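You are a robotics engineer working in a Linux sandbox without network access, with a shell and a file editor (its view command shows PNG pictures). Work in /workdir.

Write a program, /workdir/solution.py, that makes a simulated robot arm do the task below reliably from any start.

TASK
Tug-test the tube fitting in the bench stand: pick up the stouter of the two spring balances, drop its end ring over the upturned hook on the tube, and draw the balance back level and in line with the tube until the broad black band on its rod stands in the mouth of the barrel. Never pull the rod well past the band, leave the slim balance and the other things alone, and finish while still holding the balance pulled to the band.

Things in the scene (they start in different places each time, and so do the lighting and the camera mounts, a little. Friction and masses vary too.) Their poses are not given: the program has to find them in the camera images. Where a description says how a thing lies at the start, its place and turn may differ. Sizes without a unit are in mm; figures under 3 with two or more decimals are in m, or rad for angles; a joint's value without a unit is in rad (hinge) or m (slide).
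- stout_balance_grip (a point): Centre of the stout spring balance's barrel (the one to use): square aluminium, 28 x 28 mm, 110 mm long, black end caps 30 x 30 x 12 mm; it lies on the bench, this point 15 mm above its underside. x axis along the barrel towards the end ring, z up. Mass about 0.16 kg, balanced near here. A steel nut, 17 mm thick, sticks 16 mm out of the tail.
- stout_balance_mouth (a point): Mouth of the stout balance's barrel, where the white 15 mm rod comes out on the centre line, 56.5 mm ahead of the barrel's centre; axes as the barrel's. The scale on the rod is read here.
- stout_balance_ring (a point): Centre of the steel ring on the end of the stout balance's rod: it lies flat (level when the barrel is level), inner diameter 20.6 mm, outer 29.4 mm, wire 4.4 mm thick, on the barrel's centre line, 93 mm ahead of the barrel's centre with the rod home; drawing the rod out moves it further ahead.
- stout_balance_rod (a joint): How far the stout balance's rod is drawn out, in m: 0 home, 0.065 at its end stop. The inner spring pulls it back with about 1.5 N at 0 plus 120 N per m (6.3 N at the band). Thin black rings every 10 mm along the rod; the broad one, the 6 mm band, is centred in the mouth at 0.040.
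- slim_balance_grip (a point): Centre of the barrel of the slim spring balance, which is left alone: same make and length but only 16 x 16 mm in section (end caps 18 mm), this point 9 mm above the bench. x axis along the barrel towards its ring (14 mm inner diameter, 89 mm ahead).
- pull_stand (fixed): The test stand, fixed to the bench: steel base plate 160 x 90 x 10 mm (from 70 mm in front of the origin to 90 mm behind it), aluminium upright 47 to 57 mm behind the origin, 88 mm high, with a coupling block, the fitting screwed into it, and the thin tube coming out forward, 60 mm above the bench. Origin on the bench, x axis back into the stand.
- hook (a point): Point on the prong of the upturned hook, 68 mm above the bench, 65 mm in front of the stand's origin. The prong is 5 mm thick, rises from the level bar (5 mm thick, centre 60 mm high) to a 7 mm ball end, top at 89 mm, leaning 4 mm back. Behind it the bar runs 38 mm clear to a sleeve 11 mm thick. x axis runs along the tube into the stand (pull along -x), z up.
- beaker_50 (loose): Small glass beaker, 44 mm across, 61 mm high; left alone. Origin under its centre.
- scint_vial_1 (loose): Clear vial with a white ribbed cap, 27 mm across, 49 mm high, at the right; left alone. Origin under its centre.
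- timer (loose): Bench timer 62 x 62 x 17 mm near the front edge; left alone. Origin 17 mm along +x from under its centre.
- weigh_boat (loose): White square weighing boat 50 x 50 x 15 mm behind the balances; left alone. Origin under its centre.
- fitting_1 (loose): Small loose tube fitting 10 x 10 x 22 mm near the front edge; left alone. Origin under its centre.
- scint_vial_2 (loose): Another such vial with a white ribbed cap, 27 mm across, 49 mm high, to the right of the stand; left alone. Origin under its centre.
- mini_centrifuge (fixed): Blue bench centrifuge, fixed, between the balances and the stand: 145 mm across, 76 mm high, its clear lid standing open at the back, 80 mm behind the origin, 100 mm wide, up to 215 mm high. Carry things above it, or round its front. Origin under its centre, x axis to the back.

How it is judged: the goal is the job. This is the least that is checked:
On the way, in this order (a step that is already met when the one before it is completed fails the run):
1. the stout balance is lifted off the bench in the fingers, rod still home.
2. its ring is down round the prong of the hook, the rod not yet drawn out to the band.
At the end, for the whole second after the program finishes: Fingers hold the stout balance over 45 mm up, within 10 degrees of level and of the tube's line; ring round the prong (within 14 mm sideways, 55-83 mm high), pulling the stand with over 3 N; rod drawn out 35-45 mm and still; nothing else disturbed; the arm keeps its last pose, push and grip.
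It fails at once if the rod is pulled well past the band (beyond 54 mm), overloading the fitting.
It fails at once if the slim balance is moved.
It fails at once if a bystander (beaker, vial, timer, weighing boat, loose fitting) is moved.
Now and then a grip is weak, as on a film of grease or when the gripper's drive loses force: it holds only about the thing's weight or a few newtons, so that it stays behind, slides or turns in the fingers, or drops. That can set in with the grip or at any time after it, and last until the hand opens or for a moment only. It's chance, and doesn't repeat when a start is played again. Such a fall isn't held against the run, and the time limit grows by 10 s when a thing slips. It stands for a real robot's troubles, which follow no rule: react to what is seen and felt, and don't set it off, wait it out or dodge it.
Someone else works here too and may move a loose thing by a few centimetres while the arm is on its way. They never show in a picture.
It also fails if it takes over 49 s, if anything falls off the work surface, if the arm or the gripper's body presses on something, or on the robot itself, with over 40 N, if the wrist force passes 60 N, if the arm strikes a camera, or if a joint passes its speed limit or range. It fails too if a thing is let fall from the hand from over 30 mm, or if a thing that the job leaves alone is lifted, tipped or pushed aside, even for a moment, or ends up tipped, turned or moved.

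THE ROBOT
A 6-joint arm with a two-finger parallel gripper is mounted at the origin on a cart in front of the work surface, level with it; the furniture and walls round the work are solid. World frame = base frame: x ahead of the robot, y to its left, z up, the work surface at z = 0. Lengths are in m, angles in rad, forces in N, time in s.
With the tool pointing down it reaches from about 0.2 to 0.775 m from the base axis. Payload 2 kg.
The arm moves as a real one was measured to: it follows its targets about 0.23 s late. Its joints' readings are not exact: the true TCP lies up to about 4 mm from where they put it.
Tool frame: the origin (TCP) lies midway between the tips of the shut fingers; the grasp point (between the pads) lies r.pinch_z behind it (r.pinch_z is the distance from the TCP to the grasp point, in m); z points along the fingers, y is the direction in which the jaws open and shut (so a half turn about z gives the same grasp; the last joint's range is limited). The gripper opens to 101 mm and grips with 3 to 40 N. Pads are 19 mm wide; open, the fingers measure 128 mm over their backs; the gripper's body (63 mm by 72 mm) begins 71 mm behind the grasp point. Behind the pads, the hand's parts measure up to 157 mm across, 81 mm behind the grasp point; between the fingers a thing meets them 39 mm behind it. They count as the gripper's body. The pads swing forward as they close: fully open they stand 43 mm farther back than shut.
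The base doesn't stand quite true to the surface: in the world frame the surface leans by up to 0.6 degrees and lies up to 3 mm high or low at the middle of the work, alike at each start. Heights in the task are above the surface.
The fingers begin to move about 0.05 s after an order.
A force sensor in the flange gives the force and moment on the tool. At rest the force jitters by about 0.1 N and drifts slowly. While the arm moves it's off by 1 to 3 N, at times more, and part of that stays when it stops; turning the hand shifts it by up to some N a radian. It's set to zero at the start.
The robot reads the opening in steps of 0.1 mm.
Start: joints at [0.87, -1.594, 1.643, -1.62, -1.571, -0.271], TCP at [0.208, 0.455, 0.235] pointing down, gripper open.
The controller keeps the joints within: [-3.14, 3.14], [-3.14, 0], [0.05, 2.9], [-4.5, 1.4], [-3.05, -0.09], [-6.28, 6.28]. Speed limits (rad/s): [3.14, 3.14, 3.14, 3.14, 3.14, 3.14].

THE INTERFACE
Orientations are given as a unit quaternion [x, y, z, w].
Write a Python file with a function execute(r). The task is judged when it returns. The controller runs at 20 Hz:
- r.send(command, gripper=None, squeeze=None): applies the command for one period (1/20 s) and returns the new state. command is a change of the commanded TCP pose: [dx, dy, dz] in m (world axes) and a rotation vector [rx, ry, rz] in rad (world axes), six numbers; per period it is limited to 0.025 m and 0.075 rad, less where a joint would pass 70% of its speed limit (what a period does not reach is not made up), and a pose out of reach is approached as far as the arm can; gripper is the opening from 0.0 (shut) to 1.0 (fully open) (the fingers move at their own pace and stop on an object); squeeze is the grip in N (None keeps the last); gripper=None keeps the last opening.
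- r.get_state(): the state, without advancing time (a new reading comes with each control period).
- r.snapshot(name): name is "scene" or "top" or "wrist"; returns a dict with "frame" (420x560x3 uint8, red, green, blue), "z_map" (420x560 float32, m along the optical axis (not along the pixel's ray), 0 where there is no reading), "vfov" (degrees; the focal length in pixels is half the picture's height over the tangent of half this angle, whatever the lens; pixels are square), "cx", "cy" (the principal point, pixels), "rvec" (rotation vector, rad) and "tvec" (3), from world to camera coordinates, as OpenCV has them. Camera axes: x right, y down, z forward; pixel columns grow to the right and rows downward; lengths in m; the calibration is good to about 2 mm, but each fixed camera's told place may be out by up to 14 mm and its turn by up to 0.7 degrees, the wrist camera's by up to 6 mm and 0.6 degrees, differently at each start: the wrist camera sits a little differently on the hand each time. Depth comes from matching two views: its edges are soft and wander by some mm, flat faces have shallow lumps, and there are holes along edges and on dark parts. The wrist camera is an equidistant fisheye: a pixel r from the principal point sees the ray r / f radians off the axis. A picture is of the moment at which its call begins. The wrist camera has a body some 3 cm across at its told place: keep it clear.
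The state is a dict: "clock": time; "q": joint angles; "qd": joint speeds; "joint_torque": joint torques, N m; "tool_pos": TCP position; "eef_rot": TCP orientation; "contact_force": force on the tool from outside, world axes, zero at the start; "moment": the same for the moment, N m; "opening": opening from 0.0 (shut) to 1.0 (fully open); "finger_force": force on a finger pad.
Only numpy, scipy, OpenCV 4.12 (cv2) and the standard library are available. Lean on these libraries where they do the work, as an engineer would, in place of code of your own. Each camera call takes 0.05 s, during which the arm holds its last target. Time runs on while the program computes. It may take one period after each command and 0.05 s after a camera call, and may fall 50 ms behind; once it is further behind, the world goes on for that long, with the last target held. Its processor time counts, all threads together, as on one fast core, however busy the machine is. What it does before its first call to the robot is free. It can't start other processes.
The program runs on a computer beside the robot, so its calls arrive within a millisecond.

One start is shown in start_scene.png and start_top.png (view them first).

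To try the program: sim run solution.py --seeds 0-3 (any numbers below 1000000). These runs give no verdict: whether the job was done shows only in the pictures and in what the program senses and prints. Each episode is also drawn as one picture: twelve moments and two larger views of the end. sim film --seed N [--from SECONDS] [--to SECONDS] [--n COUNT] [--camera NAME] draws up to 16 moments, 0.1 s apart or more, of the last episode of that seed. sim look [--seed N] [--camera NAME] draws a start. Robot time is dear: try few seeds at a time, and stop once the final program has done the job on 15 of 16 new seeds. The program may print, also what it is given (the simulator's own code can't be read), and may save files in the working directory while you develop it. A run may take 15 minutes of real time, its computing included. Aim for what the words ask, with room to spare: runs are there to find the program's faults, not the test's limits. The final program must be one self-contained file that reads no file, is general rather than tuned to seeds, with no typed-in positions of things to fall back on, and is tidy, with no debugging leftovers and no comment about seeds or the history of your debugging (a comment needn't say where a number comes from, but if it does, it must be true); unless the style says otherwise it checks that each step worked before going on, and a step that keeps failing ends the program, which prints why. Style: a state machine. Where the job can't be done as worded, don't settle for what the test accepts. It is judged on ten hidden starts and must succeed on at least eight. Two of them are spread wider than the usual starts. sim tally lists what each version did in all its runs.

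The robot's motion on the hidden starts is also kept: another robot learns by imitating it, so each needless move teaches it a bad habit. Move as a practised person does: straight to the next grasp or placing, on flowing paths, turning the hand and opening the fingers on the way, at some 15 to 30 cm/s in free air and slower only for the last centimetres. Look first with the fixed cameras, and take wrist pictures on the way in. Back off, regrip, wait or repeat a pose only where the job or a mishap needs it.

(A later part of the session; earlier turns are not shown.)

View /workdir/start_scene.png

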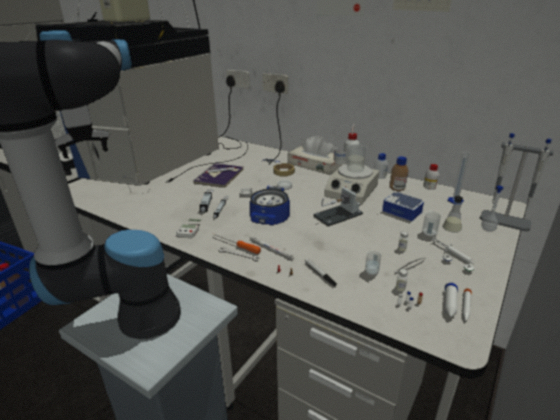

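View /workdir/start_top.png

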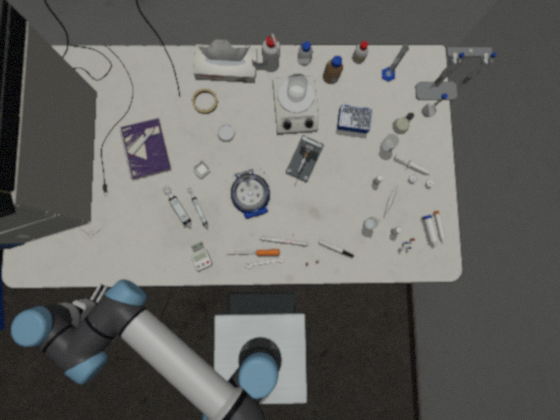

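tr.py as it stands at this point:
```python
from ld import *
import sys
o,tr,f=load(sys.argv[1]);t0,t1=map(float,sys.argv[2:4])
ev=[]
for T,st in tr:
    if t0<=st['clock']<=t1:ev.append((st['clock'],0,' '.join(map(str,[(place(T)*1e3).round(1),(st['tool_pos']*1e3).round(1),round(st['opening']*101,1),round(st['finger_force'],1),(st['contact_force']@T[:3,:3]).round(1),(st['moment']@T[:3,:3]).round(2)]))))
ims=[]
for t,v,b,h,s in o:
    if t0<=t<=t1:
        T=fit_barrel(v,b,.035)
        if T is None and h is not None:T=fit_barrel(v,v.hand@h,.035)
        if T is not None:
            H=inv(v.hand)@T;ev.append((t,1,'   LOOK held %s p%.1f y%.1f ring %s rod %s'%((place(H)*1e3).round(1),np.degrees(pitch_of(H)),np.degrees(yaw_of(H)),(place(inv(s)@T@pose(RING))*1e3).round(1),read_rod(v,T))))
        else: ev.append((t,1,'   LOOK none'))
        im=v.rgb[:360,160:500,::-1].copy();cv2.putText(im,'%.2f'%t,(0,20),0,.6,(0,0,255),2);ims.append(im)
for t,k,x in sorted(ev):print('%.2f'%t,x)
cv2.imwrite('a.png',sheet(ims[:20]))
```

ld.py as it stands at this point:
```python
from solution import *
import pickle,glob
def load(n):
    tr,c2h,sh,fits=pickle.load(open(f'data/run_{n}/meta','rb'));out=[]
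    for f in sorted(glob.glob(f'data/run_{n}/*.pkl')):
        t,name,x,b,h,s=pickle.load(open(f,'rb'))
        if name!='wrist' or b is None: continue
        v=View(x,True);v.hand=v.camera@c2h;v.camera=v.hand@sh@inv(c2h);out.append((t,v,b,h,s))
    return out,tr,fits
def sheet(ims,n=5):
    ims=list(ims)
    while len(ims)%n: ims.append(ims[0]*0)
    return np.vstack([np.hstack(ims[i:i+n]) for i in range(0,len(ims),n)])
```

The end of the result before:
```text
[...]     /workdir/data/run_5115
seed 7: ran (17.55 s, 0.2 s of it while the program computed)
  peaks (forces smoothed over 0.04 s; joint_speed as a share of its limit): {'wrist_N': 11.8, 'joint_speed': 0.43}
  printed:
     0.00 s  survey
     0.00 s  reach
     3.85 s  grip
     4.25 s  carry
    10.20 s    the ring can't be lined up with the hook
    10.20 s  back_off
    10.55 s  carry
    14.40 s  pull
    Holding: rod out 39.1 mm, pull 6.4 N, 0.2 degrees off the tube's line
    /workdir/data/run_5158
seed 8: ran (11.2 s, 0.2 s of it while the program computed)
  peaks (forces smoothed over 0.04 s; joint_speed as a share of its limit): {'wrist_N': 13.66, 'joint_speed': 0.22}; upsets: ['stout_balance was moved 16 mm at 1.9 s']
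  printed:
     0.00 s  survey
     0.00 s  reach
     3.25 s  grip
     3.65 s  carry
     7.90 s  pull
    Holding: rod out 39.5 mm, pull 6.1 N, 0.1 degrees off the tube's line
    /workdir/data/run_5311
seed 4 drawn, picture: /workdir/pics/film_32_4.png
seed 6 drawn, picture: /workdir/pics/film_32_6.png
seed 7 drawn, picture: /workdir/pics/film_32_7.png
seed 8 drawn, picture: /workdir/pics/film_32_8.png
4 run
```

```bash
cd /workdir; python3 tr.py 5158 6.5 15 | cut -c1-110 | awk 'NR%2==0 || /LOOK/' | head -150; python3 -c "
from ld import *
print(np.round(load('5158')[2],4));print(np.round(load('5350')[2],4))"
```

View /workdir/a.png

```text
6.50    LOOK held [ 0.1 -1.2 10.9] p-0.3 y1.8 ring [-185.7  125.3  116.5] rod None
6.65 [468.7  54.3 107.1] [476.4  82.3 107. ] 26.9 37.1 [ 1.5 -1.9 -0.1] [-0.08 -0.03 -0.03]
6.75 [465.5  37.6 107.1] [473.  70. 107.] 26.9 37.1 [ 2.1 -4.7 -1.4] [-0.08  0.02 -0.03]
6.75    LOOK held [-0.  -1.3 10.9] p-0.2 y1.8 ring [-159.3  104.7  116.8] rod None
6.85 [464.3  29.2 107.1] [469.9  56.2 107. ] 26.9 37.1 [ 3.4 -3.3 -1.1] [-0.15 -0.13 -0.03]
6.95 [462.4  11.8 107.1] [467.3  43.9 107. ] 26.9 37.1 [-0.1 -3.7 -1.2] [-0.08  0.03 -0.04]
7.00    LOOK held [ 0.1 -1.  11. ] p-0.1 y1.4 ring [-133.3   87.1  117.1] rod None
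7.15 [461.7 -15.8 107. ] [463.6  16.2 107. ] 26.9 37.1 [ 0.6 -4.2 -0.5] [-0.1   0.02 -0.04]
7.25 [463.2 -35.3 107. ] [462.8   2.3 107. ] 26.9 37.1 [ 0.5 -3.5 -0.9] [-0.05  0.06 -0.04]
7.25    LOOK held [ 0.  -1.1 10.9] p0.0 y1.8 ring [-106.6   72.8  117.4] rod None
7.35 [464.6 -45.4 107. ] [462.9 -13.5 107. ] 26.9 37.1 [ 1.  -1.1 -1.9] [-0.17 -0.09 -0.04]
7.45 [469.  -65.8 107. ] [463.6 -27.8 106.9] 26.9 37.1 [-0.  -3.3 -2.1] [-0.05  0.08 -0.03]
7.50    LOOK held [ 0.1 -1.4 10.9] p-0.0 y1.8 ring [-78.6  58.8 117.6] rod None
7.65 [475.7 -94.1 106.5] [468.7 -60.  106.9] 26.9 37.1 [ 0.3 -1.3 -2.6] [-0.09  0.03 -0.02]
7.65    LOOK held [-0. -1. 11.] p-0.2 y1.7 ring [-60.2  50.7 117.5] rod None
7.75 [ 477.9 -103.5  106.1] [471.7 -74.5 106.8] 26.9 37.1 [ 1.3 -2.3 -2.5] [-0.17 -0.06 -0.03]
7.80    LOOK held [ 0.  -1.3 11. ] p-0.1 y1.6 ring [-44.8  42.2 117.4] rod None
7.95 [ 483.7 -128.1  104.1] [ 477.4 -100.1  106. ] 26.9 37.1 [-0.  -2.4 -1. ] [-0.07  0.02 -0.02]
7.95    LOOK held [-0.  -1.2 10.9] p-0.1 y1.6 ring [-31.   32.  116.8] rod None
8.05 [ 484.3 -134.7  102.8] [ 480.1 -112.   105.3] 26.9 37.1 [-0.1 -2.9 -0.7] [-0.17 -0.06 -0.03]
8.10    LOOK held [ 0.1 -1.2 11. ] p0.1 y1.6 ring [-15.7  22.6 116.8] rod None
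8.25 [ 483.8 -148.1   96.2] [ 483.5 -131.3  102.7] 26.9 37.1 [ 0.8 -3.3 -1.4] [-0.13 -0.01 -0.04]
8.25    LOOK held [-0.  -1.3 10.9] p-0.0 y1.8 ring [ -5.7  13.5 114.4] rod None
8.35 [ 483.5 -148.2   92.8] [ 484.7 -137.7  100.3] 26.9 37.1 [ 1.7 -2.5 -2.7] [-0.13 -0.04 -0.04]
8.40    LOOK held [ 0.1 -0.9 10.9] p-0.0 y1.4 ring [ -0.9   7.1 110.7] rod None
8.55 [ 483.5 -148.2   91.3] [ 485.8 -142.6   94.3] 26.9 37.1 [ 0.5 -2.4 -1.1] [-0.1  -0.03 -0.04]
8.55    LOOK held [-0.  -1.2 10.9] p-0.2 y1.7 ring [  0.8   5.8 105.7] rod None
8.65 [ 483.7 -148.2   91.3] [ 485.9 -143.3   92.6] 26.9 37.1 [ 0.5 -2.4 -1.2] [-0.09 -0.   -0.04]
8.70    LOOK held [ 0.1 -1.2 10.9] p-0.1 y1.8 ring [  1.4   5.4 103.6] rod None
8.85 [ 484.1 -148.2   91.3] [ 486.2 -143.8   91.5] 26.9 37.1 [ 0.4 -2.4 -1.2] [-0.08  0.   -0.03]
8.85    LOOK held [-0.1 -0.9 10.9] p-0.2 y1.4 ring [  1.3   4.4 102.9] rod None
8.95 [ 484.2 -148.2   91.4] [ 486.4 -143.9   91.3] 26.9 37.1 [ 0.5 -2.7 -1.2] [-0.06  0.01 -0.04]
9.00    LOOK held [-0.  -1.1 11. ] p-0.3 y1.8 ring [  1.6   4.6 102.6] rod None
9.15 [ 484.3 -147.9   91.4] [ 486.7 -143.9   91.3] 26.9 37.1 [ 0.6 -2.5 -1.4] [-0.06  0.01 -0.03]
9.15    LOOK held [ 0.1 -1.2 10.9] p-0.0 y1.7 ring [  2.2   3.8 102.9] rod None
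9.25 [ 484.2 -148.    91.4] [ 486.8 -143.8   91.2] 26.9 37.1 [ 0.3 -2.4 -1.5] [-0.06  0.02 -0.02]
9.30    LOOK held [ 0.  -0.8 11. ] p0.1 y1.6 ring [  1.9   4.7 103.1] rod None
9.45 [ 484.1 -148.3   91.4] [ 486.8 -143.8   91.2] 26.9 37.1 [-0.1 -2.7 -1.5] [-0.07  0.02 -0.02]
9.45    LOOK held [-0.  -0.9 10.9] p-0.1 y1.5 ring [  1.9   4.3 102.7] rod None
9.55 [ 484.1 -148.4   91.4] [ 486.7 -143.9   91.2] 26.9 37.1 [ 0.2 -2.4 -1.1] [-0.06  0.01 -0.02]
9.60    LOOK held [-0.1 -0.9 11. ] p-0.2 y1.5 ring [  1.9   4.7 102.5] rod None
9.75 [ 484.1 -148.6   91.3] [ 486.7 -144.1   91.2] 26.9 37.1 [ 0.1 -2.4 -1.2] [-0.06  0.01 -0.02]
9.75    LOOK held [-0.  -1.3 10.9] p-0.2 y1.8 ring [  2.    4.7 102.6] rod None
9.85 [ 484.  -148.5   91.3] [ 486.6 -144.2   91.2] 26.9 37.1 [ 0.4 -2.5 -1.3] [-0.05  0.01 -0.03]
9.90    LOOK held [-0.  -0.9 10.9] p-0.2 y1.6 ring [  2.    4.6 102.7] rod None
10.05 [ 484.  -148.6   91.3] [ 486.6 -144.2   91.2] 26.9 37.1 [ 0.5 -2.3 -1.3] [-0.04  0.02 -0.02]
10.05    LOOK held [ 0.  -1.  10.9] p-0.1 y1.6 ring [  2.1   4.5 102.9] rod None
10.15 [ 483.9 -148.7   91.3] [ 486.6 -144.3   91.2] 26.9 37.1 [ 0.2 -2.8 -1.3] [-0.05  0.01 -0.02]
10.20    LOOK held [-0.  -0.9 11. ] p-0.3 y1.5 ring [  2.    4.5 102.7] rod None
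10.35 [ 486.6 -144.3   93. ] [ 486.7 -144.1   91.2] 26.9 37.1 [-0.1 -3.  -1.8] [-0.13  0.   -0.03]
10.45 [ 486.6 -144.3  101.5] [ 487.6 -142.4   91.7] 26.9 37.1 [ 0.7 -2.5 -1.5] [-0.03  0.02 -0.01]
10.55 [ 486.6 -144.3  106.5] [ 488.4 -141.1   95.1] 26.9 37.1 [ 0.6 -3.2 -0.8] [-0.02  0.02 -0.02]
10.55    LOOK held [ 0.2 -1.1 10.9] p0.1 y1.6 ring [  1.8   7.7 106.9] rod None
10.65 [ 485.8 -145.8  106.1] [ 488.9 -140.6  100.1] 26.9 37.1 [-0.2 -2.4 -0.5] [-0.04 -0.   -0.03]
10.70    LOOK held [ 0.1 -1.1 11. ] p-0.2 y1.7 ring [  1.9   8.5 113.6] rod None
10.85 [ 484.3 -148.1   95.1] [ 488.3 -142.   103.4] 26.9 37.1 [-0.1 -2.3 -0.8] [-0.03  0.01 -0.03]
10.85    LOOK held [ 0.1 -0.9 11. ] p-0.0 y1.6 ring [  2.7   6.7 115.2] rod None
10.95 [ 484.3 -147.9   92.2] [ 487.6 -143.   100.6] 26.9 37.1 [ 0.9 -2.3 -1.9] [-0.04  0.   -0.04]
11.00    LOOK held [ 0.2 -0.9 10.9] p-0.1 y1.7 ring [  2.6   4.9 110.4] rod None
11.15 [ 484.2 -147.6   91.3] [ 487.  -143.4   94.1] 26.9 37.1 [ 0.2 -2.6 -1.6] [-0.04  0.01 -0.03]
11.15    LOOK held [-0. -1. 11.] p-0.2 y1.9 ring [  2.2   4.7 105.7] rod None
11.25 [ 484.2 -147.5   91.3] [ 486.9 -143.4   92.5] 26.9 37.1 [ 0.  -2.8 -1.1] [-0.04 -0.01 -0.03]
11.30    LOOK held [-0.1 -1.1 10.9] p-0.0 y2.0 ring [  2.    4.7 103.8] rod None
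11.45 [ 484.  -148.2   91.3] [ 486.8 -143.3   91.4] 26.9 37.1 [ 1.  -2.8 -1.2] [-0.03 -0.01 -0.04]
11.45    LOOK held [ 0.  -0.9 10.9] p-0.3 y2.0 ring [  1.6   5.5 102.7] rod None
11.55 [ 483.9 -148.6   91.3] [ 486.7 -143.5   91.3] 26.9 37.1 [ 1.1 -3.1 -1.1] [-0.05 -0.01 -0.04]
11.60    LOOK held [ 0.1 -0.6 11. ] p-0.2 y1.0 ring [  1.6   3.7 102.7] rod None
11.75 [ 483.9 -148.8   91.3] [ 486.5 -144.2   91.2] 26.9 37.1 [ 1.  -2.9 -1.1] [-0.03 -0.01 -0.03]
11.75    LOOK held [ 0.  -0.9 11. ] p-0.2 y1.3 ring [  2.    3.2 102.6] rod None
11.85 [ 483.9 -148.6   91.3] [ 486.5 -144.4   91.2] 26.9 37.1 [ 1.  -2.8 -1.5] [-0.02 -0.   -0.03]
11.90    LOOK held [-0.1 -0.8 10.8] p-0.1 y1.8 ring [  2.3   4.4 102.6] rod None
12.05 [ 483.6 -148.8   91.3] [ 486.5 -144.3   91.2] 26.9 37.1 [ 0.8 -2.5 -1.6] [-0.02  0.   -0.02]
12.05    LOOK held [ 0.1 -0.8 10.9] p-0.1 y1.7 ring [  2.3   4.9 102.8] rod None
12.15 [ 483.6 -149.    91.3] [ 486.4 -144.4   91.2] 26.9 37.1 [ 0.9 -2.6 -1.7] [-0.02  0.01 -0.04]
12.20    LOOK held [ 0.1 -1.1 10.9] p-0.1 y1.7 ring [  2.    4.4 102.8] rod None
12.35 [ 483.4 -149.5   91.3] [ 486.2 -144.7   91.2] 26.9 37.1 [ 1.  -2.7 -1.4] [-0.01 -0.   -0.03]
12.35    LOOK held [-0.  -0.8 10.9] p-0.2 y1.4 ring [  2.    4.  102.8] rod None
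12.45 [ 483.4 -149.6   91.3] [ 486.1 -144.9   91.2] 26.9 37.1 [ 0.7 -2.8 -1.2] [-0.02 -0.   -0.03]
12.50    LOOK held [-0.  -0.5 10.9] p-0.1 y1.2 ring [  1.8   3.7 102.9] rod None
12.65 [ 483.5 -149.1   91.3] [ 486.  -145.2   91.2] 26.9 37.1 [ 0.4 -2.  -1.2] [-0.01 -0.   -0.03]
12.65    LOOK held [-0.1 -0.8 10.9] p-0.2 y1.5 ring [  2.2   3.8 102.7] rod None
12.75 [ 483.7 -148.8   89.6] [ 486.  -145.1   91.2] 26.9 37.1 [ 0.6 -2.3 -1.4] [-0.01  0.02 -0.03]
12.80    LOOK held [-0.  -0.6 11. ] p-0.1 y1.2 ring [  2.2   3.6 102.7] rod None
12.95 [ 484.  -148.2   78. ] [ 486.3 -144.6   88.4] 26.9 37.1 [-0.1 -2.4 -0.7] [-0.01  0.01 -0.03]
12.95    LOOK held [ 0.  -0.7 10.9] p-0.1 y1.4 ring [  2.2   4.1 100. ] rod None
13.05 [ 484.  -148.1   74. ] [ 486.4 -144.3   84.4] 26.9 37.1 [ 0.3 -2.7 -1.4] [ 0.    0.01 -0.05]
13.10    LOOK held [ 0.1 -0.6 10.9] p-0.1 y1.6 ring [ 2.1  4.7 94. ] rod None
13.25 [ 484.1 -148.    62.1] [ 486.6 -143.9   74.9] 26.9 37.1 [ 0.3 -2.1 -1.3] [-0.01  0.   -0.02]
13.25    LOOK held [-0.  -0.8 11. ] p-0.3 y1.9 ring [ 2.   5.1 86.3] rod None
13.35 [ 484.1 -148.    59.2] [ 486.6 -143.8   69.6] 26.9 37.1 [ 1.4 -2.8 -1.2] [-0.    0.01 -0.03]
13.40    LOOK held [-0.1 -0.6 10.9] p-0.3 y1.4 ring [ 2.   4.4 78.4] rod None
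13.55 [ 484.  -148.1   58.4] [ 486.6 -143.7   61.4] 26.9 37.1 [ 0.7 -3.1 -1.9] [-0.    0.01 -0.02]
13.55    LOOK held [ 0.  -0.4 11. ] p-0.1 y1.1 ring [ 2.   4.  73.1] rod None
13.65 [ 484.  -148.1   58.4] [ 486.6 -143.8   59.6] 26.9 37.1 [ 0.5 -3.2 -1.4] [-0.01  0.02 -0.04]
13.75 [ 484.  -148.1   58.4] [ 486.6 -143.8   58.8] 26.9 37.1 [ 0.4 -2.6 -1.5] [-0.    0.01 -0.03]
13.85 [ 484.  -148.1   58.4] [ 486.6 -143.8   58.5] 26.9 37.1 [ 0.6 -2.6 -1.4] [ 0.01 -0.   -0.04]
13.95 [ 484.  -148.1   58.4] [ 486.6 -143.8   58.3] 26.9 37.1 [ 0.3 -2.9 -1.3] [ 0.01 -0.   -0.03]
14.05 [ 484.  -148.1   58.4] [ 486.6 -143.9   58.3] 26.9 37.1 [ 0.8 -2.5 -1.2] [-0.01  0.   -0.03]
14.15 [ 484.  -148.1   58.4] [ 486.6 -143.9   58.2] 26.9 37.1 [ 0.4 -2.6 -1.2] [-0.01  0.   -0.04]
14.25 [ 484.  -148.1   58.4] [ 486.6 -143.9   58.2] 26.9 37.1 [ 0.7 -2.5 -1.1] [-0.01  0.   -0.03]
14.35 [ 484.  -148.1   58.4] [ 486.6 -143.9   58.2] 26.9 37.1 [ 0.9 -2.7 -1.3] [-0.    0.   -0.03]
14.40    LOOK held [-0.  -0.8 10.9] p-0.2 y1.4 ring [ 2.   4.  69.9] rod None
14.55 [ 479.5 -145.4   58.3] [ 486.5 -143.8   58.2] 26.9 37.1 [ 0.8 -2.5 -1.3] [-0.   -0.02 -0.04]
14.55    LOOK held [ 0.  -0.4 11. ] p-0.3 y1.4 ring [ 1.9  4.3 69.7] rod None
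14.65 [ 475.  -142.7   58.3] [ 485.2 -143.    58.2] 26.9 37.1 [ 0.3 -2.9 -1.6] [ 0.    0.   -0.03]
14.70    LOOK held [ 0.1 -0.7 11. ] p-0.2 y1.9 ring [-0.9  4.9 69.9] rod None
14.85 [ 464.3 -136.3   58.3] [ 478.  -138.7   58.3] 26.9 37.0 [ 3.5 -2.4 -1.8] [-0.06 -0.6  -0.03]
14.85    LOOK held [-0.1 -0.9 11. ] p-0.4 y1.8 ring [-8.1  4.5 69.8] rod None
14.95 [ 461.7 -134.7   58.3] [ 473.4 -136.    58.4] 26.9 37.0 [ 3.5 -2.8 -1.8] [-0.05 -0.74 -0.03]
15.00    LOOK held [-0.1 -0.6 10.9] p-0.2 y1.7 ring [-15.8   4.6  70.1] rod None
[[ 0.5616 -0.1954 -0.0007 -0.5436]
 [ 0.5617 -0.1951 -0.0007 -0.5436]
 [ 0.5616 -0.1953 -0.0008 -0.5486]
 [ 0.5614 -0.1963 -0.0007 -0.5236]
 [ 0.5618 -0.1962 -0.0007 -0.5336]
 [ 0.5619 -0.1956 -0.0007 -0.5386]
 [ 0.5614 -0.1956 -0.0007 -0.5436]
 [ 0.5612 -0.196  -0.0007 -0.5336]
 [ 0.5615 -0.1961 -0.0007 -0.5336]
 [ 0.5617 -0.1962 -0.0007 -0.5286]
 [ 0.5615 -0.1961 -0.0007 -0.5286]
 [ 0.5618 -0.1955 -0.0007 -0.5386]
 [ 0.5615 -0.1956 -0.0007 -0.5536]
 [ 0.5616 -0.1953 -0.0007 -0.5436]]
[[ 6.383e-01 -1.236e-01 -3.000e-04 -5.986e-01]
 [ 6.380e-01 -1.239e-01 -3.000e-04 -6.236e-01]
 [ 6.387e-01 -1.246e-01 -4.000e-04 -6.011e-01]
 [ 6.386e-01 -1.245e-01 -4.000e-04 -6.061e-01]
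 [ 6.390e-01 -1.244e-01 -3.000e-04 -6.011e-01]]
```

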